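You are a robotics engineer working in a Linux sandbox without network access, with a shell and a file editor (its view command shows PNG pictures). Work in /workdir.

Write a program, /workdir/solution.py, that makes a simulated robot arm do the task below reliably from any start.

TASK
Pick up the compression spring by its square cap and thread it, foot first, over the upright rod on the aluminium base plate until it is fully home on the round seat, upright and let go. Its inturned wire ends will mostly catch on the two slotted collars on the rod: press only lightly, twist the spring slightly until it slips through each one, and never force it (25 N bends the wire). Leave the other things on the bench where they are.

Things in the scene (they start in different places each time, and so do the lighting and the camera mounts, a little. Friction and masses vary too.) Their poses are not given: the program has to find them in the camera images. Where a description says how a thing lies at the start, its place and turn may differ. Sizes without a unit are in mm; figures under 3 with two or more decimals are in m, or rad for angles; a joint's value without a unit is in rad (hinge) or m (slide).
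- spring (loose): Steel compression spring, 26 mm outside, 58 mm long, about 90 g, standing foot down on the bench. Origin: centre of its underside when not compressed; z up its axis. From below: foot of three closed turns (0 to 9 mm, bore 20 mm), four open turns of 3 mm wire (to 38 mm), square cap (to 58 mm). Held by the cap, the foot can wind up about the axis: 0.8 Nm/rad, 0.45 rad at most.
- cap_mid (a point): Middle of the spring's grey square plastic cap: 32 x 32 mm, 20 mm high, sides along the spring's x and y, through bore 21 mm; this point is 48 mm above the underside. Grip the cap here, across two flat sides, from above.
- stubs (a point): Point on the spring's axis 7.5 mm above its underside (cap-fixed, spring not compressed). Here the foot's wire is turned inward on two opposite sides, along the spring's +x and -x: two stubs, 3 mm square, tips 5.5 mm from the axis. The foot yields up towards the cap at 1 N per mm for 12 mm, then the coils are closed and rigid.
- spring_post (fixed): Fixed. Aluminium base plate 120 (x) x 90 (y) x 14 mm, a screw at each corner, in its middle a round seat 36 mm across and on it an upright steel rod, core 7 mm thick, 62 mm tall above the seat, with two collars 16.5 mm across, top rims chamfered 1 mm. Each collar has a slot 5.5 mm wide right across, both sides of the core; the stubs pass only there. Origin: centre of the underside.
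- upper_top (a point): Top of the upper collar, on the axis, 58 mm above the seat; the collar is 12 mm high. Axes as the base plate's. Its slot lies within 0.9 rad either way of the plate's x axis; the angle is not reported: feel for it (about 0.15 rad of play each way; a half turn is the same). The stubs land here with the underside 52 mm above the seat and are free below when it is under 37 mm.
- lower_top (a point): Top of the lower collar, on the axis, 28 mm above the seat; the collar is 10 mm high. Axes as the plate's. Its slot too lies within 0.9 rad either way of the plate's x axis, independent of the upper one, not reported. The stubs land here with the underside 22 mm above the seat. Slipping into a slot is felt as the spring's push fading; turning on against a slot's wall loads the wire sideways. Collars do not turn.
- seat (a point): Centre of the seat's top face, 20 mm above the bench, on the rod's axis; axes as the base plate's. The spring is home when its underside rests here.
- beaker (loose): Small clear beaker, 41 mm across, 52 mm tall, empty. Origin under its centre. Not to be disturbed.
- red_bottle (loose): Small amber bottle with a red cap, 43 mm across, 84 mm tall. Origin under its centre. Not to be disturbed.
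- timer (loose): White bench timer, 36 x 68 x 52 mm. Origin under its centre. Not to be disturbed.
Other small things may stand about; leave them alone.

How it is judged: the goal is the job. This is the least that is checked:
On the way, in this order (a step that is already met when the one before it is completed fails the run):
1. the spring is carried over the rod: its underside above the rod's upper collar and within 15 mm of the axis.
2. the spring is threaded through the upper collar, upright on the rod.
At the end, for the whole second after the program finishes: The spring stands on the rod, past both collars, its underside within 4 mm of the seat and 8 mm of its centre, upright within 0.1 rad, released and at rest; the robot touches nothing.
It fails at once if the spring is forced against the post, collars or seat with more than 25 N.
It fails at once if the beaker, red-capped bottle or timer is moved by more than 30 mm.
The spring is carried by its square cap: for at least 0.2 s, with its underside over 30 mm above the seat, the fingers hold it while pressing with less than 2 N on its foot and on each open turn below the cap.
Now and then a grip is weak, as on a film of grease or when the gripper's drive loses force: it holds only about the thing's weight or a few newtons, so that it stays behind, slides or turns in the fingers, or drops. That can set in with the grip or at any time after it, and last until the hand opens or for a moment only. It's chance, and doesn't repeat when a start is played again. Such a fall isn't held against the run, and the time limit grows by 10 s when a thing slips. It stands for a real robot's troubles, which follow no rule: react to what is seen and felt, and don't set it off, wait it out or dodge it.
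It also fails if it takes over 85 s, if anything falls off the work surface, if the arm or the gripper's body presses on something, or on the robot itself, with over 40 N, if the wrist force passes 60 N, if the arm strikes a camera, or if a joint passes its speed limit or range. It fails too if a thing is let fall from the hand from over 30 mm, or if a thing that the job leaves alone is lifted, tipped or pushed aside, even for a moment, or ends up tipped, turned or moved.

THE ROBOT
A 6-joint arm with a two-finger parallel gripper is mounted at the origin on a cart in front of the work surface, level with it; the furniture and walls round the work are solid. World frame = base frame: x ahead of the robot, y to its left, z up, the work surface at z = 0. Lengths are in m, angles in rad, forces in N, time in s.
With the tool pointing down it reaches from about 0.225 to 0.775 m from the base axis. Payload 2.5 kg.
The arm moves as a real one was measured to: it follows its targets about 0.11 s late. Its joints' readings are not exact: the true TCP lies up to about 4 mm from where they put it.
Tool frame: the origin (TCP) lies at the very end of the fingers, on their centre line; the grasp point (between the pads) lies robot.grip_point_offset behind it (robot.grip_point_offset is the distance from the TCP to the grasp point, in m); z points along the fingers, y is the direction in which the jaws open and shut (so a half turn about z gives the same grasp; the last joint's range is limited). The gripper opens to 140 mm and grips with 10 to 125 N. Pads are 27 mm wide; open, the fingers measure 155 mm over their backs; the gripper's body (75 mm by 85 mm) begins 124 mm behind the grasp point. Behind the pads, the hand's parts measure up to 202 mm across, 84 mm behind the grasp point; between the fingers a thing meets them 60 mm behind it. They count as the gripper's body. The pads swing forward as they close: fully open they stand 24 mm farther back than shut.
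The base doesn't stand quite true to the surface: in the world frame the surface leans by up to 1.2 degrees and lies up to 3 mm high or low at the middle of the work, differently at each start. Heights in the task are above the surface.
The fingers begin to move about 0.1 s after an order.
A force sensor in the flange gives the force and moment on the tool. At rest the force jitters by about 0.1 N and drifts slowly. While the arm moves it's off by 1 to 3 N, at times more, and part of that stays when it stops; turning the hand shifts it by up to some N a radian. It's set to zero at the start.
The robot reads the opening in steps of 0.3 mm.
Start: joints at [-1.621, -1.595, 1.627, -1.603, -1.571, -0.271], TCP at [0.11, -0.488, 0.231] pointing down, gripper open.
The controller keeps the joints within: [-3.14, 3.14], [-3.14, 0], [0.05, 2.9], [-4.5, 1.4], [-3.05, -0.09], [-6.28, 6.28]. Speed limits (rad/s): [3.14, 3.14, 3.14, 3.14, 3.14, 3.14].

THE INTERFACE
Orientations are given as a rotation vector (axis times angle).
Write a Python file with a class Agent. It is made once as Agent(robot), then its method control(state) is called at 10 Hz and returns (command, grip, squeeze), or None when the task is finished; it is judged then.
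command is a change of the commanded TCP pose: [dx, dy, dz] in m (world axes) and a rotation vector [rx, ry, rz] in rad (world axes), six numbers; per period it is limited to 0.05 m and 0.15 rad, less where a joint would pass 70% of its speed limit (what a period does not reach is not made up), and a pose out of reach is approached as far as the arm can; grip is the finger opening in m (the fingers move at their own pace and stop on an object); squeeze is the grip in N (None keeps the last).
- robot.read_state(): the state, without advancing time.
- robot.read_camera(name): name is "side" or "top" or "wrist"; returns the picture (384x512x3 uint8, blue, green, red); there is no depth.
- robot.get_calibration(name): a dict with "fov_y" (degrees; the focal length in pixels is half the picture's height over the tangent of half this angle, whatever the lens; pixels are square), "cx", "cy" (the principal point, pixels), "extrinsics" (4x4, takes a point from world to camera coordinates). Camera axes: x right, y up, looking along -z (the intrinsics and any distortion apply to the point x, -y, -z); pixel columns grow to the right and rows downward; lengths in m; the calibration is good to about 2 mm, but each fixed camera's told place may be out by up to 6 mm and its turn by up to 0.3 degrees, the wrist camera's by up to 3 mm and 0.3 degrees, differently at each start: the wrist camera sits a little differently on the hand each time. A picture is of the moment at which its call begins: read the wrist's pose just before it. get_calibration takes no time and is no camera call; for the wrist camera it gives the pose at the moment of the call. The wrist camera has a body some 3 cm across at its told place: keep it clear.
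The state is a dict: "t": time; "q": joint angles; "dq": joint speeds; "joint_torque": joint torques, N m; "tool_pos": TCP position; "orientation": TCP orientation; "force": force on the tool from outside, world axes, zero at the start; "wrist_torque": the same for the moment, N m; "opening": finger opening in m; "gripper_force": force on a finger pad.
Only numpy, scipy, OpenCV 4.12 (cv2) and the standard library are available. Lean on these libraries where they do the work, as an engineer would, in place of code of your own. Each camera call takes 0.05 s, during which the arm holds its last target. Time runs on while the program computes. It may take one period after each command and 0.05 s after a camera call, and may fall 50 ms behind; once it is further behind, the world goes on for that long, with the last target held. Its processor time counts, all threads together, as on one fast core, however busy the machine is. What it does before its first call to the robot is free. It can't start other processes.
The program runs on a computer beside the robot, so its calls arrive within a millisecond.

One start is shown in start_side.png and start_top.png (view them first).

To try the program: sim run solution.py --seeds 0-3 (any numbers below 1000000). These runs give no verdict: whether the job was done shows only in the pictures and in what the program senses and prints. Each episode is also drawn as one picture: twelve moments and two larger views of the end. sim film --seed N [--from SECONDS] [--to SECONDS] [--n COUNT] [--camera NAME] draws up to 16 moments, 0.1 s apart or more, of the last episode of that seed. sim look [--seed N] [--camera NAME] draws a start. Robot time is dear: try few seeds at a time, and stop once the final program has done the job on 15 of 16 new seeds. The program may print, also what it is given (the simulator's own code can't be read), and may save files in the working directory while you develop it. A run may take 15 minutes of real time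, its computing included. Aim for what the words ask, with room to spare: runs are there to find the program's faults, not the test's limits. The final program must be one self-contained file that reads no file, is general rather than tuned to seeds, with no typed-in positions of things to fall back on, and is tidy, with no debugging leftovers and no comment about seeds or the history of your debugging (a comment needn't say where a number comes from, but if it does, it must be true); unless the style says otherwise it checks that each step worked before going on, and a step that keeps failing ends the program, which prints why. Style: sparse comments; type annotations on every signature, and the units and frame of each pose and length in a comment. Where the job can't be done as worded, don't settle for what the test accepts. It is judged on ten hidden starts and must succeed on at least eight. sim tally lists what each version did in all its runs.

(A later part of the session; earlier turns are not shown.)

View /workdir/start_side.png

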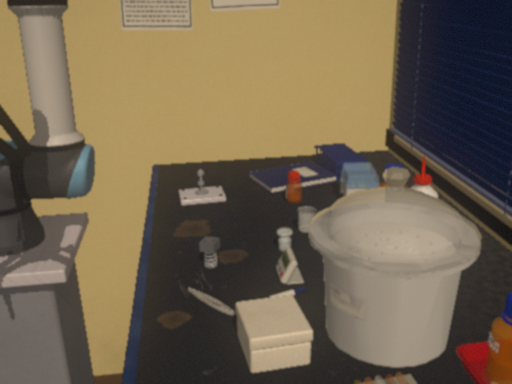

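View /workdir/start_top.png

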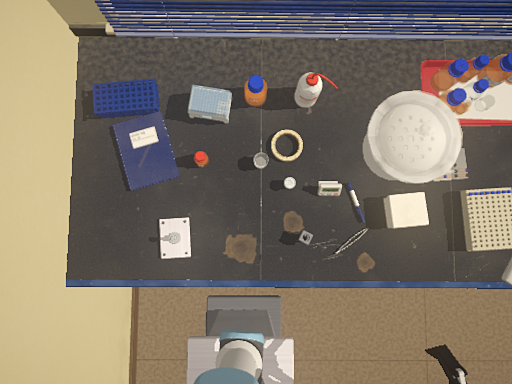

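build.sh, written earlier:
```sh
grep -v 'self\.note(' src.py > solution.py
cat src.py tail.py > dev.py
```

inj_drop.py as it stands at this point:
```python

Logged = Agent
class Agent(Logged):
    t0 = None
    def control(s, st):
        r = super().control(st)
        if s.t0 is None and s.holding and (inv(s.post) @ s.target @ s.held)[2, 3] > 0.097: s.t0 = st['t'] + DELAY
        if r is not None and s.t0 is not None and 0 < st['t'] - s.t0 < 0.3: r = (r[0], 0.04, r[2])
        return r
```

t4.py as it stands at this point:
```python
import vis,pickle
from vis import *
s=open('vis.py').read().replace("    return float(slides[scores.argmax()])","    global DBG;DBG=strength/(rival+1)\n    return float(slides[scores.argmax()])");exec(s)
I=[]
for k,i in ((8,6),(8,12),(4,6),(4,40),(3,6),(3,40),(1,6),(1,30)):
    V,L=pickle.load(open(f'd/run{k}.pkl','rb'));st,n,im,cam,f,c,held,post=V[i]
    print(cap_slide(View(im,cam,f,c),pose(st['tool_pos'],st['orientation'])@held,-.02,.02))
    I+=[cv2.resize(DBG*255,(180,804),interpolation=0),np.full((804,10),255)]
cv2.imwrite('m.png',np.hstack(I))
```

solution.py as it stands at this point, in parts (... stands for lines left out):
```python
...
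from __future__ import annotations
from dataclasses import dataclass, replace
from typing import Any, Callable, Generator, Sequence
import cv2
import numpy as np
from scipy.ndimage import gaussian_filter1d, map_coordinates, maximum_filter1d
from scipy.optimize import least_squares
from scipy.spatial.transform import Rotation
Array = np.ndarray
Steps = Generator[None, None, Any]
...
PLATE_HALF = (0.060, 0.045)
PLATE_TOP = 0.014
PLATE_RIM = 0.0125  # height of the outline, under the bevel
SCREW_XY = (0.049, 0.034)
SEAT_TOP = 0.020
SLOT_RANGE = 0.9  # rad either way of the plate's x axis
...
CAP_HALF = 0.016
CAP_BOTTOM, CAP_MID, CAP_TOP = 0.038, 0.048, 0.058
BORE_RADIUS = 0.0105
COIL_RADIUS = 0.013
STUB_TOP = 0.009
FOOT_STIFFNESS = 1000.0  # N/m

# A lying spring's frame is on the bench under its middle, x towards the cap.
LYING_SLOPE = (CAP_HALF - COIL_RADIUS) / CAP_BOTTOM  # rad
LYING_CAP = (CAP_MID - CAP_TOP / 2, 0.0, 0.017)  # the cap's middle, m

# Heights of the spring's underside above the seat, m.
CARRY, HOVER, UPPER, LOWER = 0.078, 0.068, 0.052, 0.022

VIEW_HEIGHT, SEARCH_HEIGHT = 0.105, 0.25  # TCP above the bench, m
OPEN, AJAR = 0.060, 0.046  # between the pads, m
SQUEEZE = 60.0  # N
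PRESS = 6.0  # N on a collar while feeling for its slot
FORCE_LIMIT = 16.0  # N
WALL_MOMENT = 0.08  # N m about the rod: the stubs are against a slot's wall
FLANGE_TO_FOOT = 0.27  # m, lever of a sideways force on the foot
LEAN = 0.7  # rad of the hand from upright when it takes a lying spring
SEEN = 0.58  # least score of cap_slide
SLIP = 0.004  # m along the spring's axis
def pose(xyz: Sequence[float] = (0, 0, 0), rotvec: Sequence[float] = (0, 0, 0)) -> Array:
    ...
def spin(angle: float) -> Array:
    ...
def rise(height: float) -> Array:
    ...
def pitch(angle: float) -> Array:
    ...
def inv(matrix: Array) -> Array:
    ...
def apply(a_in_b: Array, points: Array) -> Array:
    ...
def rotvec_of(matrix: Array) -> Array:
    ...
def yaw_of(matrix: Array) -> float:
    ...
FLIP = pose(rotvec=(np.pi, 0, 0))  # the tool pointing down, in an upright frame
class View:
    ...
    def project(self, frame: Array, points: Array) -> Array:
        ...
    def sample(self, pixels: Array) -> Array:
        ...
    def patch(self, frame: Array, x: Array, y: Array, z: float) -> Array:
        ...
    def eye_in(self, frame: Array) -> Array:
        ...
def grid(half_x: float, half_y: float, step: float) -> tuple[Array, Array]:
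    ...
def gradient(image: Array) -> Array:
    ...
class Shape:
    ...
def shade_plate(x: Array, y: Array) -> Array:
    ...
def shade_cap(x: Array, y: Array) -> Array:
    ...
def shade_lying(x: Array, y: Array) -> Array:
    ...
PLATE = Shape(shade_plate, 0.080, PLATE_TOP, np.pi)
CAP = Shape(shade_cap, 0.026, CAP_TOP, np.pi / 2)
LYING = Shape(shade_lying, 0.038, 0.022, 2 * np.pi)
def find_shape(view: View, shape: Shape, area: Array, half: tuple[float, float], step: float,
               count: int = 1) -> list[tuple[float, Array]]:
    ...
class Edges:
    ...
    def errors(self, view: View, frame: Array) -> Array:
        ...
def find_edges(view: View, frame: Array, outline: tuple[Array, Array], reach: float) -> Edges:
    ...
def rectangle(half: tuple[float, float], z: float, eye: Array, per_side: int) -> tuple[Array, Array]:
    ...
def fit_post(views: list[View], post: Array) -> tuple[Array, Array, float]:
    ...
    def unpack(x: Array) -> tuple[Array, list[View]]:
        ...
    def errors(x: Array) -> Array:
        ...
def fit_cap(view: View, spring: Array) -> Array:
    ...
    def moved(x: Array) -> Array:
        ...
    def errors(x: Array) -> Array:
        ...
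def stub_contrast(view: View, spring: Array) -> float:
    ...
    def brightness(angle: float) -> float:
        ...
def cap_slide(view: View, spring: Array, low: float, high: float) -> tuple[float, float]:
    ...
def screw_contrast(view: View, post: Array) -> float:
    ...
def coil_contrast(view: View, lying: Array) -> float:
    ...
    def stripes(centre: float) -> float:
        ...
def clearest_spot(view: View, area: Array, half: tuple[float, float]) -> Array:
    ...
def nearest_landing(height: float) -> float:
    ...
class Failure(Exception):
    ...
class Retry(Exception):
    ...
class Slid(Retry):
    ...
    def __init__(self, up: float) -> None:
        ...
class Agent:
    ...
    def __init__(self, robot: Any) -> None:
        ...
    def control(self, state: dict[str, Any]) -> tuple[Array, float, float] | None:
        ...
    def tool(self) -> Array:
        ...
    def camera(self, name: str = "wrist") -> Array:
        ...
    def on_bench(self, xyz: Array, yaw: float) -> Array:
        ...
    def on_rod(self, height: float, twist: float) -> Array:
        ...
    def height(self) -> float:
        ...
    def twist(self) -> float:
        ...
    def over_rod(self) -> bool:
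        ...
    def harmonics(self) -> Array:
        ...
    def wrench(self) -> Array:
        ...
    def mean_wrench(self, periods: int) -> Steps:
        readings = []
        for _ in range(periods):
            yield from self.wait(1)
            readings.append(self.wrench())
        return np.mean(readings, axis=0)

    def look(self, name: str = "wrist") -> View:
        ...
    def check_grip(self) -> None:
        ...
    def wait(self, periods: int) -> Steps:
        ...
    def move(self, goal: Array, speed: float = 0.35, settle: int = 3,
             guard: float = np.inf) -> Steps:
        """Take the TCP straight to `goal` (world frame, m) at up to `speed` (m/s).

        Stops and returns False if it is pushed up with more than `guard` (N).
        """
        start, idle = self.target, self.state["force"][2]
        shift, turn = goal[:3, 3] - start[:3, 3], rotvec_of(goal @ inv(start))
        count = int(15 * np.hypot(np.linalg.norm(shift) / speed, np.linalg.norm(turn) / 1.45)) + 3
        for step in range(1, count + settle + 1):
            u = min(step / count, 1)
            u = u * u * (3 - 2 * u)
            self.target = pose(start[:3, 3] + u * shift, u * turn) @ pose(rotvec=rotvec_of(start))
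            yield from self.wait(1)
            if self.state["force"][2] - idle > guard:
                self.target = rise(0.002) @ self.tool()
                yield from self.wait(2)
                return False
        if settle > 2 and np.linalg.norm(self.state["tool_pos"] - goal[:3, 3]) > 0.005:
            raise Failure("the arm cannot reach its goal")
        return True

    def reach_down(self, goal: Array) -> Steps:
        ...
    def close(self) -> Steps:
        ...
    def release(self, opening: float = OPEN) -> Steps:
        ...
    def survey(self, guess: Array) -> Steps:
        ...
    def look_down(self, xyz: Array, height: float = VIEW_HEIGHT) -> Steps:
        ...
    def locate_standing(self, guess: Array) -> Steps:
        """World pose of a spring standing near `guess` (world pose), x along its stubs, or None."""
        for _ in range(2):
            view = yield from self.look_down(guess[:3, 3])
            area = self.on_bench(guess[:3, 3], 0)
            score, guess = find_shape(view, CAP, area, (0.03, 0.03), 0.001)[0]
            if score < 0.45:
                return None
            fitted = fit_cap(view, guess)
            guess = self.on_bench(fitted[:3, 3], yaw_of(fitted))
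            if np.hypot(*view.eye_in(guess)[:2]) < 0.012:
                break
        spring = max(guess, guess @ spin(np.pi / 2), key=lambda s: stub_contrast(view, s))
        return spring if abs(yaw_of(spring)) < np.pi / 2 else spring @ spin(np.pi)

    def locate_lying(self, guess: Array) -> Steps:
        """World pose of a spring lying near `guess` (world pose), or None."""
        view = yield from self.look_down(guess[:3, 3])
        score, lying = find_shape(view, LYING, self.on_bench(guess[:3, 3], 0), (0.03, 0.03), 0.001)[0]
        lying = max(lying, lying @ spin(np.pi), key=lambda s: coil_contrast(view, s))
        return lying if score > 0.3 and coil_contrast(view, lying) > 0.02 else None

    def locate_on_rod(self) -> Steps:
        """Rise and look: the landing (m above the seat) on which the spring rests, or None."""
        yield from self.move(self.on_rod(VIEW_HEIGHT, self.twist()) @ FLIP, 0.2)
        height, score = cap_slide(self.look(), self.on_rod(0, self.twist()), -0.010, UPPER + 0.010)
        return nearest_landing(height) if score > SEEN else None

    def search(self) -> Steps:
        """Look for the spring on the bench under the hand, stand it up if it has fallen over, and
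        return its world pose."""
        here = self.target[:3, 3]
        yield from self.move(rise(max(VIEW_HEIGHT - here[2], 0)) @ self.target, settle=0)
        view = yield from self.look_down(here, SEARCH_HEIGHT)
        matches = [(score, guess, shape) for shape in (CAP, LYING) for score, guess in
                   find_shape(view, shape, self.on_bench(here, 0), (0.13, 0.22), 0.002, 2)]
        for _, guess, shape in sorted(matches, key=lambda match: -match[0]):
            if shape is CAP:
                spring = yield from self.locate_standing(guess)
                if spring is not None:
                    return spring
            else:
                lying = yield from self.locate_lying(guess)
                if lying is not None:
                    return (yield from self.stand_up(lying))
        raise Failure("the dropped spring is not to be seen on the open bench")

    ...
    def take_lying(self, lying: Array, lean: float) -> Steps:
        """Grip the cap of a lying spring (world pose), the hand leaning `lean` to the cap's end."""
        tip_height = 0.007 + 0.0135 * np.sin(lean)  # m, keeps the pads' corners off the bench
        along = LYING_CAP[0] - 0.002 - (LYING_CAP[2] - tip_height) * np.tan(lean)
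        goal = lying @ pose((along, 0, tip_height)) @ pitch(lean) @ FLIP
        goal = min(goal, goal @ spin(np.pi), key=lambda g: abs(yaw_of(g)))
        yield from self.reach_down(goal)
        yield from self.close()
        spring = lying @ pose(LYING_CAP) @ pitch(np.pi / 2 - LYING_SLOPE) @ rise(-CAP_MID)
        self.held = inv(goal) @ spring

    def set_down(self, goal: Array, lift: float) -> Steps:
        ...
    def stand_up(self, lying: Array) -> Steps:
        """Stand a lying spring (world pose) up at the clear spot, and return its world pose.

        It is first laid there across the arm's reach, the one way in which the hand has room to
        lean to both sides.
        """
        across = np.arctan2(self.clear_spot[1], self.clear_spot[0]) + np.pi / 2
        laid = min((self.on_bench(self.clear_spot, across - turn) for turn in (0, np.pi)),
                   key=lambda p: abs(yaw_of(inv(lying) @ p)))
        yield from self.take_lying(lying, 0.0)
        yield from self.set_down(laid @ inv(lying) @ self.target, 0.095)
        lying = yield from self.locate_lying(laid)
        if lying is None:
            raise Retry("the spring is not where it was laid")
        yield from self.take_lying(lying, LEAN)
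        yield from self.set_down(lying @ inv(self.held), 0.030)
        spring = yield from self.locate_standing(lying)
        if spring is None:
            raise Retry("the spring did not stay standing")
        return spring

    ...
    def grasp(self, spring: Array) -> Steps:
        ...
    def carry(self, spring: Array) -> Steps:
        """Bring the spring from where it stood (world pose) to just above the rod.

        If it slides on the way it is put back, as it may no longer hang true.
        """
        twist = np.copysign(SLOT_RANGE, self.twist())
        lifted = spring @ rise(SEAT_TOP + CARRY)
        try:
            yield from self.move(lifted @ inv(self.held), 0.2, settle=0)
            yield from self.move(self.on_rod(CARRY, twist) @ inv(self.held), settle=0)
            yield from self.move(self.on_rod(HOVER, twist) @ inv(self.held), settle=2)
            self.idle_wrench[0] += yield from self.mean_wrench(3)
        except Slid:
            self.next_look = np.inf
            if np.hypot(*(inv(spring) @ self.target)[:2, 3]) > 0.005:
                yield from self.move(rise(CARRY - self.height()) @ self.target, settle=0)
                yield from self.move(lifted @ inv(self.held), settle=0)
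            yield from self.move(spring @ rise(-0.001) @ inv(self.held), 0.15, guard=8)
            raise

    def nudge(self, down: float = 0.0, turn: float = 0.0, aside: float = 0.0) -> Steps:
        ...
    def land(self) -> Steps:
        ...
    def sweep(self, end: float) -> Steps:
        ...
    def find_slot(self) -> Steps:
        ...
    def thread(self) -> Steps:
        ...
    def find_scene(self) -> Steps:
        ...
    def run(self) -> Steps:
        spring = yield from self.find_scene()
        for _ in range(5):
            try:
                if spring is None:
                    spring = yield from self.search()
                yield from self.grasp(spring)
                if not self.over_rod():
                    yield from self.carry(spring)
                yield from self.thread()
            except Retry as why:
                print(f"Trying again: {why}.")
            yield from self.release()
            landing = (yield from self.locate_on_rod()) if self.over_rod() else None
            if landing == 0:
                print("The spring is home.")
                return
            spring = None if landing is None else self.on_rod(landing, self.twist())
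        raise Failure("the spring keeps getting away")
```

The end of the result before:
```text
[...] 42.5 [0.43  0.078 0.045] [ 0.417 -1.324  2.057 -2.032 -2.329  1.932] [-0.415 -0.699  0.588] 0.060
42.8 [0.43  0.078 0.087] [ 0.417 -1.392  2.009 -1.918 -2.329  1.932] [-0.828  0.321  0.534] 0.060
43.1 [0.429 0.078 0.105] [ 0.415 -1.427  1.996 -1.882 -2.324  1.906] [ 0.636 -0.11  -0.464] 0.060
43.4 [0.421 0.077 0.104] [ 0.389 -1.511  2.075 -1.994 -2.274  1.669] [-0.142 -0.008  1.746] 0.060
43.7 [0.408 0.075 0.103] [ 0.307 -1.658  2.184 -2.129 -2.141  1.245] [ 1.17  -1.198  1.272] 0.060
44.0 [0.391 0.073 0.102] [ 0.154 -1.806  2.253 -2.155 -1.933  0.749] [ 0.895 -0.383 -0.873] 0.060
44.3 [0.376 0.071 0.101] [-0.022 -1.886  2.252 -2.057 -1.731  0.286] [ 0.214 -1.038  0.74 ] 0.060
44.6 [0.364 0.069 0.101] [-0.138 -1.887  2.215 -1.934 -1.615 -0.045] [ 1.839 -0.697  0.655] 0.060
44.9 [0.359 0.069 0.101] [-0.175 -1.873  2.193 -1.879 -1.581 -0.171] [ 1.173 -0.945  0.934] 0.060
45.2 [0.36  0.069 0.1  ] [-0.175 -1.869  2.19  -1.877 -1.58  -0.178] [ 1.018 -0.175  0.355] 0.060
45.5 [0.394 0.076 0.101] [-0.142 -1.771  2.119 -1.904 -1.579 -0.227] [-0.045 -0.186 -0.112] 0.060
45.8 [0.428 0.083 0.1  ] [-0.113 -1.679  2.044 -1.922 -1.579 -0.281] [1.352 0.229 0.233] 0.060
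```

```bash
cd /workdir; sed -i 's/tip_height = 0.007 + /tip_height = 0.009 + /; s/self.set_down(laid @ inv(lying) @ self.target, 0.095)/self.set_down(laid @ rise(0.002) @ inv(lying) @ self.target, 0.095)/' src.py; sh build.sh
cat > inj_weak.py <<'E'

Logged = Agent
class Agent(Logged):
    phase = 0; g = 0.029
    def control(s, st):
        r = super().control(st)
        if r is None: return r
        if s.phase == 0 and s.holding and s.over_rod() and s.height() < H: s.phase = 1
        if s.phase == 1 and r[1] > 0.01: s.phase = 2
        if s.phase == 1:
            f = st['gripper_force']
            s.g += np.clip((f - 1.5) * 1e-5, -2e-5, 2.5e-4)
            s.note('   weak', s.g * 1e3, f)
            r = (r[0], s.g, r[2])
        return r
E
(cat dev.py inj_weak.py; echo H=0.077) > dev_w.py; sim run dev_w.py --seeds 23; grep -v ' n \[' d/run18.txt | tail -n +12 | head -90
```

```bash
cd /workdir; (cat dev.py inj_drop.py | sed "s/(inv(s.post) @ s.target @ s.held)\[2, 3\] > 0.097/np.hypot(*(inv(s.post) @ s.target)[:2, 3]) < 0.04/"; echo DELAY=0.0) > dev_drop.py; sim run dev_drop.py --seeds 24-26;  grep -hv ' n \[\|watch' d/run19.txt d/run2[01].txt
```

```text
seed 23: ran (37.83 s, 0.43 s of it while the program computed)
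  peaks (forces smoothed over 0.04 s; joint_speed as a share of its limit): {'wrist_N': 3.93, 'joint_speed': 0.39}
  printed:
    The spring is home.
    log 18
seed 23 drawn, picture: /workdir/pics/film_21_23.png
1 run
17.3   watch -0.000 0.762 0.029 62.355
17.7   watch -0.400 0.720 0.029 62.364
18.0   watch -0.000 0.753 0.029 62.364
18.2    weak 29.250 62.365
18.3    weak 29.500 62.365
18.4   watch -0.000 0.897 0.029 62.366
18.4    weak 29.750 62.366
18.5    weak 30.000 53.197
18.6    weak 30.250 47.941
18.7   watch -0.000 0.894 0.031 42.671
18.7    weak 30.500 42.671
18.9    weak 30.750 37.380
19.0    weak 31.000 32.077
19.1   watch -0.000 0.870 0.031 26.755
19.1    weak 31.250 26.755
19.2    weak 31.449 21.415
19.3    weak 31.595 16.064
19.4   watch -0.000 0.880 0.032 11.790
19.4    weak 31.698 11.790
19.6    weak 31.769 8.660
19.7    weak 31.819 6.451
19.8   watch -0.000 0.872 0.032 4.941
19.8    weak 31.853 4.941
19.9    weak 31.878 3.933
20.0    weak 31.895 3.258
20.1   watch -0.000 0.864 0.032 2.799
20.1    weak 31.908 2.799
20.3    weak 31.918 2.476
20.4    weak 31.925 2.242
20.5   watch 0.400 0.795 0.032 2.185
20.5    weak 31.932 2.185
20.6    weak 31.935 1.769
20.7    weak 31.936 1.654
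20.8   watch -0.000 0.782 0.032 1.597
20.8 landed 53.819 3.819
20.8    weak 31.937 1.597
21.0    weak 31.938 1.598
21.1    weak 31.940 1.645
21.2   watch 1.200 0.816 0.032 1.650
21.2    weak 31.941 1.650
21.3    weak 31.942 1.590
21.4    weak 31.943 1.558
21.5   watch 2.400 0.774 0.032 1.538
21.5    weak 31.943 1.538
21.7    weak 31.943 1.524
21.8    weak 31.944 1.515
21.9   watch 2.400 0.764 0.032 1.509
21.9    weak 31.944 1.509
22.0    weak 31.944 1.506
22.1    weak 31.944 1.504
22.2   watch 2.400 0.777 0.032 1.503
22.2    weak 31.944 1.503
22.4    weak 31.944 1.502
22.5    weak 31.944 1.501
22.6   watch 2.400 0.756 0.032 1.501
22.6    weak 31.944 1.501
22.7    weak 31.944 1.501
22.8    weak 31.944 1.501
22.9   watch 2.400 0.782 0.032 1.501
22.9    weak 31.944 1.501
23.1    weak 31.944 1.500
23.2    weak 31.944 1.500
23.3   watch 2.400 0.849 0.032 1.499
23.3    weak 31.944 1.499
23.4    weak 31.944 1.499
23.5    weak 31.944 1.498
23.6   watch 2.400 0.851 0.032 1.498
23.6    weak 31.944 1.498
23.8    weak 31.944 1.496
23.9    weak 31.944 1.495
24.0   watch 2.400 0.829 0.032 1.493
24.0    weak 31.944 1.493
24.1    weak 31.943 1.490
24.2    weak 31.943 1.486
24.3   watch 2.400 0.895 0.032 1.482
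24.3    weak 31.943 1.482
24.5    weak 31.943 1.464
24.6    weak 31.942 1.461
24.7   watch 2.400 0.887 0.032 1.454
24.7    weak 31.942 1.454
24.8    weak 31.940 1.258
24.9    weak 31.937 1.229
25.0   watch 1.600 0.850 0.032 1.212
25.0    weak 31.934 1.212
25.2    weak 31.931 1.203
25.3    weak 31.928 1.202
25.4   watch 1.200 0.819 0.032 1.201
25.4    weak 31.925 1.201
25.5    weak 31.922 1.202
25.6    weak 31.919 1.202
```

```text
seed 24: ran (79.98 s, 1.38 s of it while the program computed)
  peaks (forces smoothed over 0.04 s; joint_speed as a share of its limit): {'wrist_N': 5.68, 'joint_speed': 0.53}
  printed:
    Trying again: the spring has left the fingers.
    Trying again: the spring slid -6 mm in the fingers.
    The spring is home.
    log 20
seed 25: ran (63.73 s, 0.97 s of it while the program computed)
  peaks (forces smoothed over 0.04 s; joint_speed as a share of its limit): {'wrist_N': 5.19, 'joint_speed': 0.49}
  printed:
    Trying again: the spring has left the fingers.
    The spring is home.
    log 19
seed 26: ran (65.37 s, 1.32 s of it while the program computed)
  peaks (forces smoothed over 0.04 s; joint_speed as a share of its limit): {'wrist_N': 5.03, 'joint_speed': 0.48}
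  printed:
    Trying again: the spring has left the fingers.
    The spring is home.
    log 21
seed 24 drawn, picture: /workdir/pics/film_24_24.png
seed 25 drawn, picture: /workdir/pics/film_24_25.png
seed 26 drawn, picture: /workdir/pics/film_24_26.png
3 run
0.0 [(0.6588895320892334, 0.5509715676307678), (0.39108794927597046, 0.06945914030075073), (0.2866255044937134, 0.22288650274276733)] [0.781868577003479, 0.5176644325256348, 0.47098344564437866] [0.581 0.015 0.   ]
9.3 post 1.000 [ 0.4357  0.103  -0.0015] [-0.0043  0.0222 -0.087 ] [0.0018 0.0001 0.    ] [ 0.0006 -0.0009 -0.0001]
12.1 cap score 0.750
12.1 cap [ 0.4606 -0.1679  0.0037] -0.001 -0.559 [-0.0011 -0.0031  0.3283] [-0.03664398193359375, 0.8811349868774414]
15.3 grasp 2.800 0.712 0.030 61.104
18.3 RETRY the spring has left the fingers
19.3 on rod 0.059 0.363
21.2 search [(0.37, array([0.4017, 0.129 ]), True), (0.34, array([0.4717, 0.077 ]), True), (0.7, array([0.4437, 0.015 ]), False), (0.55, array([0.4037, 0.077 ]), False)]
22.7 lying 0.645 0.166 [ 0.4427  0.015  -0.0014] 1.257
33.8 lying 0.646 0.187 [ 0.5799  0.014  -0.0045] 1.571
45.3 cap score 0.765
45.3 cap [ 0.5797  0.0125 -0.0004] -0.004 0.003 [0.0003 0.0015 0.3283] [-0.059595584869384766, 1.1676392555236816]
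49.1 grasp 1.200 0.780 0.030 61.088
57.0 landed 22.219 5.220
60.5 landed 1.316 4.597
62.4 on rod 0.002 0.917
0.0 [(0.6893582344055176, 0.6119505167007446), (0.512795090675354, 0.005308985710144043), (0.4366331994533539, 0.018618285655975342)] [0.8250594139099121, 0.5100029706954956, 0.47746434807777405] [0.431 0.012 0.   ]
9.5 post 1.000 [ 0.4154  0.1583 -0.0032] [ 0.0192 -0.0044  0.0095] [ 0.0021 -0.0033 -0.0004] [ 0.0005 -0.0004  0.    ]
12.3 cap score 0.729
12.3 cap [ 0.5008 -0.1049  0.0007] -0.008 0.443 [-0.0014  0.0083  0.3286] [0.08059072494506836, 0.9509725570678711]
15.8 grasp 0.800 0.743 0.030 60.305
18.9 RETRY the spring has left the fingers
19.9 on rod 0.038 0.462
21.9 search [(0.36, array([0.3774, 0.1823]), True), (0.35, array([0.3774, 0.1343]), True), (0.69, array([0.4774, 0.0803]), False), (0.45, array([0.3874, 0.1303]), False)]
23.5 lying 0.603 0.154 [ 0.4754  0.0813 -0.0044] -1.466
34.5 lying 0.530 0.165 [ 0.431   0.0121 -0.0059] -1.571
45.9 cap score 0.783
45.9 cap [ 0.4312  0.0072 -0.0015] -0.006 -0.008 [-0.0002  0.0048  0.3286] [1.0174541473388672, -0.11802637577056885]
48.4 grasp 0.800 0.757 0.030 60.522
55.3 RETRY the spring slid -6 mm in the fingers
57.4 search [(0.77, array([0.4312, 0.0073]), True), (0.38, array([0.3172, 0.0893]), True), (0.47, array([0.3852, 0.1852]), False), (0.47, array([0.3872, 0.1273]), False)]
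58.8 cap score 0.774
58.8 cap [ 0.4311  0.0076 -0.001 ] -0.006 -0.004 [ 0.0001 -0.0005  0.3286] [1.0513602495193481, -0.11589562892913818]
61.3 grasp 1.200 0.725 0.030 60.528
67.0 landed 52.256 5.256
74.0 landed 20.938 4.680
76.7 landed 0.002 6.064
78.6 on rod 0.002 0.768
0.0 [(0.6376997232437134, 0.5654317736625671), (0.44007745385169983, 0.017286300659179688), (0.3985072374343872, 0.018157243728637695)] [0.7826677560806274, 0.5084637403488159, 0.5017117857933044] [ 0.467 -0.129  0.   ]
9.4 post 1.000 [ 0.4711  0.11   -0.0063] [-0.003   0.0111  0.1499] [0.0003 0.002  0.0003] [ 0.0005 -0.0011 -0.0002]
12.1 cap score 0.762
12.1 cap [ 0.6407 -0.1047 -0.0031] -0.007 -0.632 [-0.0082 -0.0002  0.3282] [1.153444528579712, -0.013965845108032227]
15.0 grasp 1.600 0.732 0.030 60.895
18.0 RETRY the spring has left the fingers
19.0 on rod 0.058 0.330
20.8 search [(0.37, array([0.5111, 0.092 ]), True), (0.35, array([0.4311, 0.13  ]), True), (0.71, array([0.5231, 0.022 ]), False), (0.52, array([0.4951, 0.144 ]), False)]
22.5 lying 0.639 0.196 [ 0.5251  0.024  -0.0065] -1.833
33.4 lying 0.602 0.128 [ 0.4659 -0.129  -0.0053] -1.780
44.7 cap score 0.719
44.7 cap [ 0.4676 -0.1261 -0.    ] -0.005 -0.202 [-0.001  -0.0031  0.3282] [0.9595217704772949, 0.0060503482818603516]
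47.3 grasp 0.400 0.780 0.030 61.133
53.0 landed 52.158 5.159
58.8 landed 22.330 4.673
62.1 landed 0.831 5.501
64.0 on rod 0.002 0.926
```

```bash
cd /workdir; sed -i 's/(f - 1.5) \* 1e-5, -2e-5/(f - 0.6) * 1.3e-5, -2e-5/; s/g = 0.029/g = 0.0312/; /note/d' inj_weak.py; (cat dev.py inj_weak.py; echo H=0.077) > dev_w.py; sim run dev_w.py --seeds 27-28 | grep -v drawn; grep -hv ' n \[\|watch' d/run2[23].txt
for H in 0.070 0.040; do (cat dev.py inj_drop.py | sed "s/(inv(s.post) @ s.target @ s.held)\[2, 3\] > 0.097/s.over_rod() and s.height() < $H/"; echo DELAY=0.0) > dev_drop.py; sim run dev_drop.py --seeds 29-30 | grep -v drawn; done;  grep -hv ' n \[\|watch' d/run2[4-7].txt
```

```text
seed 27: ran (41.67 s, 0.57 s of it while the program computed)
  peaks (forces smoothed over 0.04 s; joint_speed as a share of its limit): {'wrist_N': 5.31, 'joint_speed': 0.39}
  printed:
    On the rod, the spring slid -13 mm in the fingers.
    On the rod, the spring slid +8 mm in the fingers.
    The spring is home.
    log 23
seed 28: ran (36.08 s, 0.58 s of it while the program computed)
  peaks (forces smoothed over 0.04 s; joint_speed as a share of its limit): {'wrist_N': 5.2, 'joint_speed': 0.39}
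  printed:
    On the rod, the spring slid -11 mm in the fingers.
    On the rod, the spring slid +5 mm in the fingers.
    The spring is home.
    log 22
2 run
0.0 [(0.6935480833053589, 0.6879221200942993), (0.49538475275039673, 0.01979672908782959), (0.42307713627815247, 0.017134368419647217)] [0.7883533239364624, 0.5242624878883362, 0.5074071288108826] [0.494 0.006 0.   ]
9.8 post 0.997 [ 0.4595  0.2298 -0.0033] [ 0.0054 -0.0068 -0.3241] [ 0.0006 -0.0023 -0.0003] [-0.0015 -0.0003 -0.    ]
13.2 cap score 0.737
13.2 cap [ 0.4269 -0.2497  0.0018] -0.006 -0.623 [-0.0024  0.0053  0.3284] [0.0630950927734375, 0.8402235507965088]
16.4 grasp 4.400 0.738 0.030 60.371
21.8 SLID the spring slid -11 mm in the fingers
22.2 SLID the spring slid +5 mm in the fingers
24.0 grasp 3.200 0.857 0.030 61.662
24.7 landed 53.115 4.115
30.0 landed 22.647 4.033
32.8 landed 0.223 4.575
34.7 on rod 0.003 0.835
0.0 [(0.6339986324310303, 0.597825288772583), (0.4248684346675873, 0.03298383951187134), (0.2904955744743347, 0.08720541000366211)] [0.8140771389007568, 0.5161213874816895, 0.4869784116744995] [0.44  0.129 0.   ]
9.3 post 0.996 [ 0.5723  0.0005 -0.0037] [ 0.0122 -0.0055 -0.119 ] [-0.0023 -0.0009 -0.0002] [-0.0004  0.0014  0.0001]
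12.1 cap score 0.737
12.1 cap [ 0.4394 -0.1699 -0.0006] -0.007 -0.303 [ 0.0056 -0.0026  0.3283] [-0.02415013313293457, 0.9047577381134033]
15.6 grasp 2.800 0.803 0.030 60.751
19.6 SLID the spring slid -13 mm in the fingers
20.3 SLID the spring slid +8 mm in the fingers
22.2 grasp 2.800 0.896 0.030 61.695
22.9 landed 52.372 4.872
29.5 landed 23.028 5.155
38.4 landed 1.863 4.333
40.3 on rod 0.003 0.856
seed 29: ran (47.29 s, 0.84 s of it while the program computed)
  peaks (forces smoothed over 0.04 s; joint_speed as a share of its limit): {'wrist_N': 4.65, 'joint_speed': 0.42}
  printed:
    Trying again: the spring slid -14 mm in the fingers.
    The spring is home.
    log 24
seed 30: ran (48.77 s, 0.82 s of it while the program computed)
  peaks (forces smoothed over 0.04 s; joint_speed as a share of its limit): {'wrist_N': 5.69, 'joint_speed': 0.39}
  printed:
    Trying again: the spring slid -21 mm in the fingers.
    The spring is home.
    log 25
2 run
seed 29: ran (65.64 s, 1.84 s of it while the program computed)
  peaks (forces smoothed over 0.04 s; joint_speed as a share of its limit): {'wrist_N': 5.85, 'joint_speed': 0.46}
  printed:
    Trying again: the spring has left the fingers.
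    Trying again: the spring did not stay standing.
    Giving up: the dropped spring is not to be seen on the open bench.
    log 27
seed 30: ran (34.59 s, 0.54 s of it while the program computed)
  peaks (forces smoothed over 0.04 s; joint_speed as a share of its limit): {'wrist_N': 4.41, 'joint_speed': 0.39}
  printed:
    On the rod, the spring slid -18 mm in the fingers.
    The spring is home.
    log 26
2 run
0.0 [(0.6487571001052856, 0.6521396040916443), (0.40900030732154846, 0.022755682468414307), (0.29138484597206116, 0.4228343367576599)] [0.7637223601341248, 0.534453272819519, 0.4776143431663513] [ 0.419 -0.12   0.   ]
9.3 post 1.000 [ 0.53    0.0563 -0.0036] [-0.0196  0.0028 -0.1564] [-0.0004  0.0007  0.0001] [0.0005 0.0002 0.    ]
12.2 cap score 0.673
12.2 cap [ 0.4293 -0.2185  0.0063] 0.002 -0.007 [-0.0012  0.0006  0.3283] [-0.024874210357666016, 0.7821769714355469]
16.1 grasp 3.200 0.709 0.030 61.956
23.8 RETRY the spring slid -14 mm in the fingers
26.9 search [(0.72, array([ 0.4293, -0.2186]), True), (0.29, array([ 0.4973, -0.4385]), True), (0.39, array([ 0.4233, -0.2286]), False), (0.37, array([ 0.2993, -0.1446]), False)]
28.4 cap score 0.664
28.4 cap [ 0.4291 -0.2189  0.007 ] 0.002 0.003 [0.0001 0.0004 0.3283] [-0.026493072509765625, 0.7885947227478027]
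32.2 grasp -1.200 0.719 0.030 61.946
40.4 landed 23.043 4.543
44.1 landed 1.070 5.026
45.9 on rod -0.001 0.898
0.0 [(0.6343135237693787, 0.6085220575332642), (0.4111284911632538, 0.0242384672164917), (0.2943471372127533, 0.21966707706451416)] [0.7857843637466431, 0.4853792190551758, 0.4819813370704651] [0.572 0.102 0.   ]
9.6 post 1.000 [ 0.4249  0.2062 -0.0112] [-0.0091 -0.0056  0.0695] [0.0001 0.0004 0.0001] [-0.0004 -0.0002 -0.    ]
12.3 cap score 0.732
12.3 cap [ 0.4397 -0.0127 -0.0041] -0.009 -0.600 [-0.0012 -0.0048  0.3283] [0.8342339992523193, -0.022371530532836914]
15.2 grasp 1.600 0.752 0.030 60.272
21.7 RETRY the spring slid -21 mm in the fingers
24.0 search [(0.78, array([ 0.4397, -0.0128]), True), (0.36, array([0.3898, 0.1592]), True), (0.47, array([0.4558, 0.1752]), False), (0.45, array([0.3978, 0.1712]), False)]
25.5 cap score 0.724
25.5 cap [ 0.4401 -0.0131 -0.0043] -0.009 -0.592 [-0.0005  0.0001  0.3283] [0.9061985015869141, -0.018390893936157227]
28.3 grasp 1.600 0.755 0.030 60.265
33.9 landed 51.594 4.594
38.8 landed 22.418 5.323
45.5 landed 0.459 5.040
47.4 on rod 0.001 0.926
0.0 [(0.6343135237693787, 0.6085220575332642), (0.4111284911632538, 0.0242384672164917), (0.2943471372127533, 0.21966707706451416)] [0.7857843637466431, 0.4853792190551758, 0.4819813370704651] [0.572 0.102 0.   ]
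9.6 post 1.000 [ 0.4249  0.2062 -0.0112] [-0.0091 -0.0056  0.0695] [0.0001 0.0004 0.0001] [-0.0004 -0.0002 -0.    ]
12.2 cap score 0.732
12.2 cap [ 0.4397 -0.0127 -0.0041] -0.009 -0.600 [-0.0012 -0.0048  0.3283] [0.8329615592956543, -0.02520275115966797]
15.2 grasp 1.600 0.754 0.030 60.273
20.6 landed 53.015 4.515
24.1 SLID the spring slid -18 mm in the fingers
24.6 landed 19.427 5.812
31.4 landed -2.092 5.480
33.2 on rod -0.001 0.926
0.0 [(0.6487571001052856, 0.6521396040916443), (0.40900030732154846, 0.022755682468414307), (0.29138484597206116, 0.4228343367576599)] [0.7637223601341248, 0.534453272819519, 0.4776143431663513] [ 0.419 -0.12   0.   ]
9.3 post 1.000 [ 0.53    0.0563 -0.0036] [-0.0196  0.0028 -0.1564] [-0.0004  0.0007  0.0001] [0.0005 0.0002 0.    ]
12.2 cap score 0.673
12.2 cap [ 0.4293 -0.2185  0.0063] 0.002 -0.008 [-0.0012  0.0006  0.3283] [-0.02411508560180664, 0.7821676731109619]
16.0 grasp 3.200 0.708 0.030 61.956
22.1 landed 52.444 3.944
28.6 RETRY the spring has left the fingers
29.9 on rod 0.043 0.392
31.8 search [(0.43, array([ 0.618 , -0.1356]), True), (0.36, array([0.57  , 0.0743]), True), (0.6, array([ 0.636 , -0.1516]), False), (0.5, array([0.554 , 0.0243]), False)]
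33.8 lying 0.373 0.064 [ 0.62   -0.1576  0.0002] 1.885
45.6 lying 0.320 0.037 [ 0.423  -0.091  -0.0003] -1.571
57.2 cap score 0.242
57.2 RETRY the spring did not stay standing
58.9 search [(0.33, array([ 0.4407, -0.0769]), True), (0.27, array([ 0.3108, -0.0769]), True), (0.5, array([ 0.4367, -0.0849]), False), (0.37, array([ 0.3068, -0.1009]), False)]
60.4 lying 0.462 -0.014 [ 0.4367 -0.0859 -0.0004] 1.466
61.8 lying 0.271 0.007 [ 0.2848 -0.0829  0.0002] -1.623
63.1 cap score 0.293
64.2 cap score 0.216
```

```bash
cd /workdir; python3 -c "
import pickle,cv2,numpy as np
V,L=pickle.load(open('d/run27.pkl','rb'))
V=[v for v in V if v[0]['t']>27.6][:9]
print([round(v[0]['t'],1) for v in V])
I=[v[2] for v in V]
cv2.imwrite('m.png',np.vstack([np.hstack(I[i:i+3]) for i in (0,3,6)]))"; grep -A14 '^27.[4-5]' d/run27.txt | head -30
```

View /workdir/m.png

```text
[27.7, 28.1, 28.4, 29.9, 31.8, 33.8, 45.6, 57.2, 58.9]
27.4   watch 0.400 0.775 0.030 62.003
27.4 n [46.4] -0.660 [ 1.8187  0.1499 -0.815 ] [1.2954 0.6721] -0.020
27.5 n [46.4] -0.680 [ 1.1693  0.214  -0.3524] [0.8926 0.6146] -0.011
27.6 n [44.9] -0.680 [ 0.9292 -0.2374  0.2601] [0.5712 0.5083] -0.025
27.7   watch -0.000 0.769 0.030 61.982
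27.7 n [43.4] -0.680 [1.0604 0.3946 0.6067] [0.6347 0.5743] -0.011
27.9 n [41.9] -0.680 [ 1.2574 -0.3023  0.3258] [0.5344 0.5038] -0.010
28.0 n [40.4] -0.680 [1.1835 0.1134 0.1858] [0.4934 0.4607] -0.009
28.1   watch -0.000 0.812 0.030 61.978
28.1 n [38.9] -0.680 [ 1.1278 -0.343   0.199 ] [0.5516 0.4889] -0.016
28.2 n [37.4] -0.680 [ 1.0919 -0.2883  0.6099] [0.3748 0.3061] -0.007
28.3 n [35.9] -0.680 [ 0.5694 -0.3579  1.0281] [ 0.031  -0.0203] -0.002
28.4   watch -0.400 0.380 0.040 0.000
28.4 n [34.4] -0.680 [0.2827 0.6407 1.2404] [ 0.0471 -0.0662] 0.002
28.6 RETRY the spring has left the fingers
29.9 on rod 0.043 0.392
31.8 search [(0.43, array([ 0.618 , -0.1356]), True), (0.36, array([0.57  , 0.0743]), True), (0.6, array([ 0.636 , -0.1516]), False), (0.5, array([0.554 , 0.0243]), False)]
```

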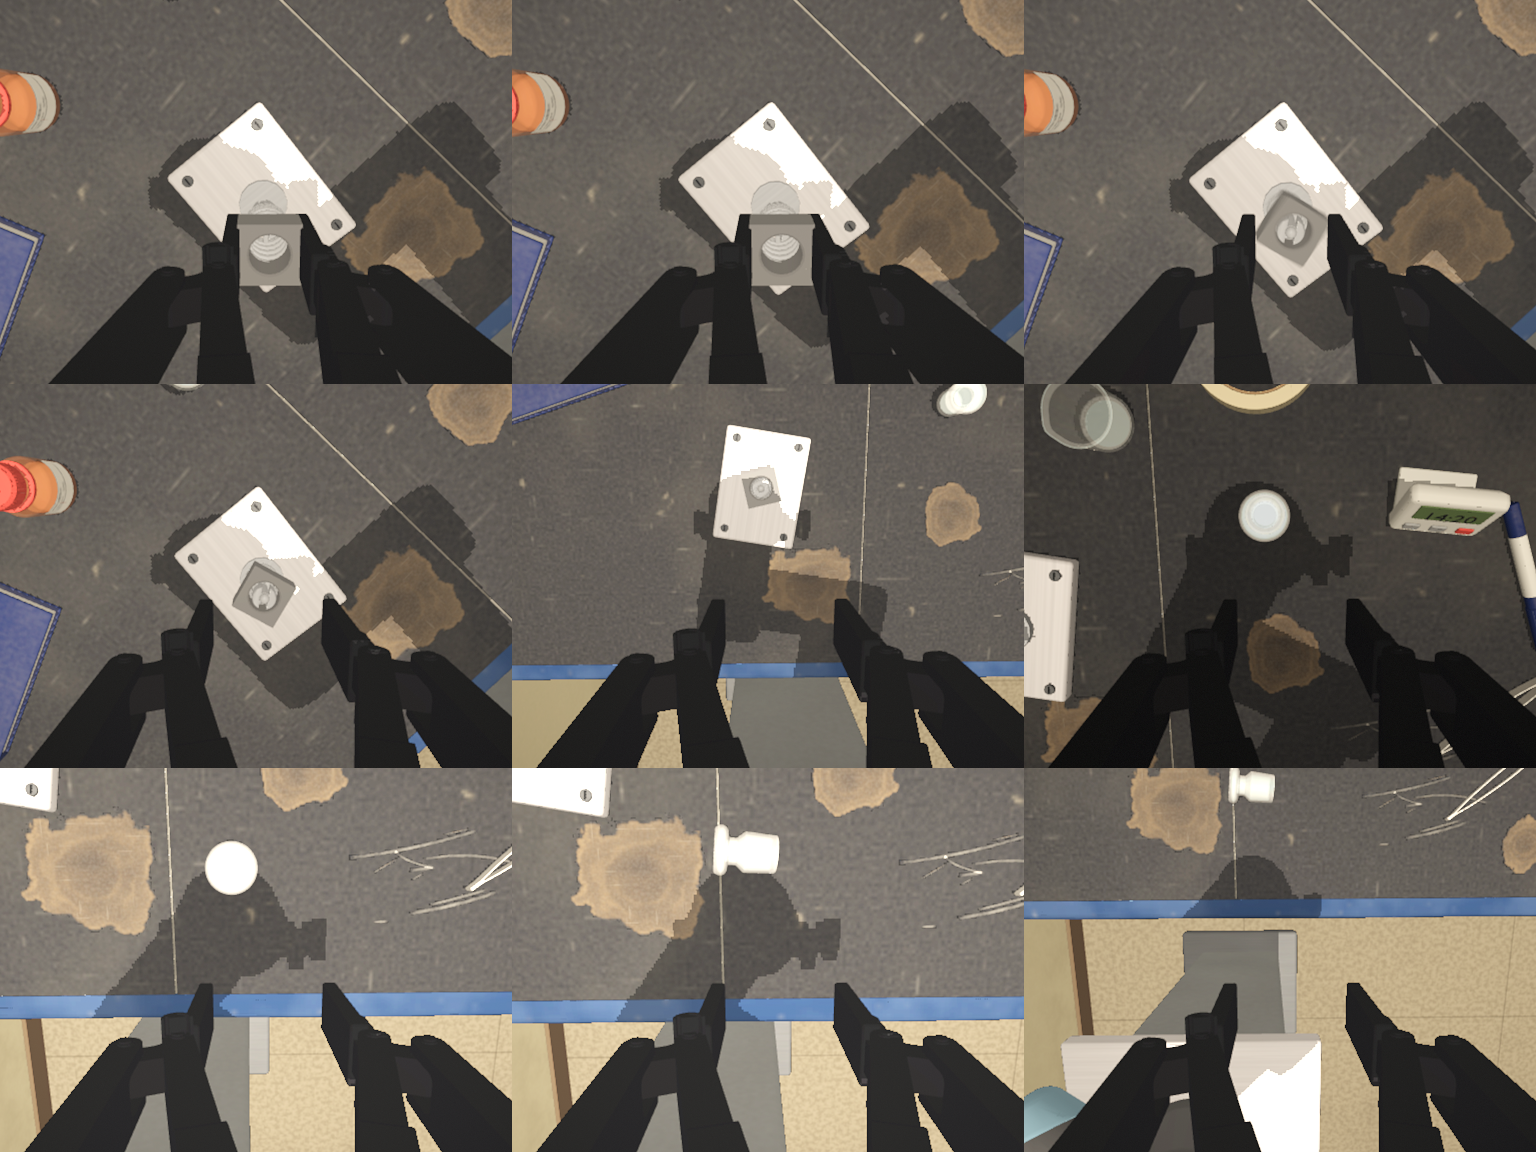

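```bash
cd /workdir; python3 - <<'E'
s=open('src.py').read()
def rep(a,b):
    global s
    assert a in s,a
    s=s.replace(a,b)
a=s.index("    def locate_on_rod");b=s.index("    def search")
s=s[:a]+'''    def locate_on_rod(self) -> Steps:
        """Rise and look: the spring's landing (m above the seat) and twist, or None if not there."""
        yield from self.move(self.on_rod(VIEW_HEIGHT, self.twist()) @ FLIP, 0.2)
        view = self.look()
        sightings = [(*cap_slide(view, self.on_rod(0, twist), -0.010, UPPER + 0.010), twist)
                     for twist in self.twist() + np.linspace(-0.8, 0.8, 21)]
        height, score, twist = max(sightings, key=lambda sighting: sighting[1])
        self.note('on rod', height, score, twist - self.twist())
        return (nearest_landing(height), twist) if score > SEEN else None

'''+s[b:]
rep('''            landing = (yield from self.locate_on_rod()) if self.over_rod() else None
            if landing == 0:
''','''            place = (yield from self.locate_on_rod()) if self.over_rod() else None
            if place is not None and place[0] == 0:
''')
rep("None if landing is None else self.on_rod(landing, self.twist())","None if place is None else self.on_rod(*place)")
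rep("if score < 0.45:","if score < 0.55:")
rep("score > 0.3 and coil_contrast(view, lying) > 0.02","score > 0.45 and coil_contrast(view, lying) > 0.07")
rep("CARRY, HOVER, UPPER, LOWER = 0.078, 0.068,","CARRY, UPPER, LOWER = 0.076,")
rep('''@ inv(self.held), settle=0)
            yield from self.move(self.on_rod(HOVER, twist) @ inv(self.held), settle=2)
            self.idle_wrench[0] += yield from self.mean_wrench(3)
''','''@ inv(self.held), settle=2)
''')
rep('''0.15, guard=8)
            raise
''','''0.15, guard=8)
            raise
        self.idle_wrench[0] += yield from self.mean_wrench(3)
''')
rep('''            yield from self.wait(1)
            readings''','''            yield
            readings''')
open('src.py','w').write(s)
E
sh build.sh
cat > t6.py <<'E'
from solution import *
import pickle,time
def onrod(v,post):
    st=v[0];tw=yaw_of(inv(post)@pose(st['tool_pos'],st['orientation']));vw=View(*v[2:6])
    S=[(*cap_slide(vw,post@rise(.02)@spin(tw+d),-.01,.062),d) for d in np.linspace(-.8,.8,21)]
    return np.round(max(S,key=lambda s:s[1]),3).tolist()
for k in range(28):
    V,L=pickle.load(open(f'd/run{k}.pkl','rb'));post=V[-1][7]
    t=time.time();print(k,onrod(V[-1],post),'empty',[onrod(v,post)[1] for v in V[1:4]],round((time.time()-t)/4,2))
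print([onrod(v,post) for v in V if abs(v[0]['t']-29.9)<.1])
for v in V:
  if v[0]['t']>33:
    vw=View(*v[2:6]);print(round(v[0]['t'],1),find_shape(vw,CAP,post@pose((*vw.eye_in(post)[:2],0)),(.03,.03),.001)[0][0])
E
python3 t6.py
```

```text
0 [0.0, 0.775, 0.0] empty [0.457, 0.499, 0.506] 0.08
1 [-0.001, 0.832, 0.0] empty [0.413, 0.474, 0.454] 0.09
2 [0.002, 0.901, 0.0] empty [0.476, 0.403, 0.47] 0.07
3 [0.001, 0.854, 0.0] empty [0.573, 0.577, 0.537] 0.05
4 [-0.001, 0.886, 0.0] empty [0.431, 0.412, 0.429] 0.05
5 [0.002, 0.893, 0.0] empty [0.516, 0.403, 0.542] 0.05
6 [0.002, 0.93, 0.0] empty [0.469, 0.473, 0.468] 0.05
7 [0.002, 0.783, 0.0] empty [0.479, 0.521, 0.436] 0.05
8 [0.025, 0.804, 0.0] empty [0.462, 0.428, 0.569] 0.05
9 [0.004, 0.85, 0.0] empty [0.559, 0.442, 0.51] 0.05
10 [0.0, 0.885, 0.0] empty [0.577, 0.449, 0.623] 0.05
11 [0.001, 0.829, 0.0] empty [0.564, 0.523, 0.459] 0.05
12 [0.0, 0.909, 0.0] empty [0.454, 0.515, 0.413] 0.05
13 [-0.003, 0.182, -0.72] empty [0.44, 0.484, 0.476] 0.07
14 [-0.01, 0.0, -0.8] empty [0.517, 0.436, 0.461] 0.07
15 [0.003, 0.874, 0.0] empty [0.421, 0.418, 0.422] 0.05
16 [0.002, 0.929, 0.0] empty [0.517, 0.436, 0.458] 0.05
17 [0.002, 0.912, 0.0] empty [0.441, 0.488, 0.475] 0.05
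18 [0.002, 0.936, 0.0] empty [0.483, 0.4, 0.485] 0.05
19 [0.002, 0.917, 0.0] empty [0.612, 0.466, 0.462] 0.05
20 [0.002, 0.768, 0.0] empty [0.557, 0.457, 0.528] 0.05
21 [0.002, 0.926, 0.0] empty [0.482, 0.422, 0.488] 0.05
22 [0.003, 0.835, 0.0] empty [0.598, 0.475, 0.587] 0.05
23 [0.003, 0.856, 0.0] empty [0.505, 0.481, 0.462] 0.05
24 [-0.001, 0.898, 0.0] empty [0.439, 0.478, 0.47] 0.05
25 [0.001, 0.926, 0.0] empty [0.445, 0.41, 0.468] 0.05
26 [-0.001, 0.926, 0.0] empty [0.445, 0.41, 0.468] 0.05
27 [-0.01, 0.0, -0.8] empty [0.439, 0.478, 0.47] 0.07
[[-0.002, 0.873, -0.48]]
33.8 0.3050372302532196
45.6 0.36476463079452515
57.2 0.23903951048851013
58.9 0.20335759222507477
60.4 0.27583175897598267
61.8 0.19977369904518127
63.1 0.28727850317955017
64.2 0.21387386322021484
```

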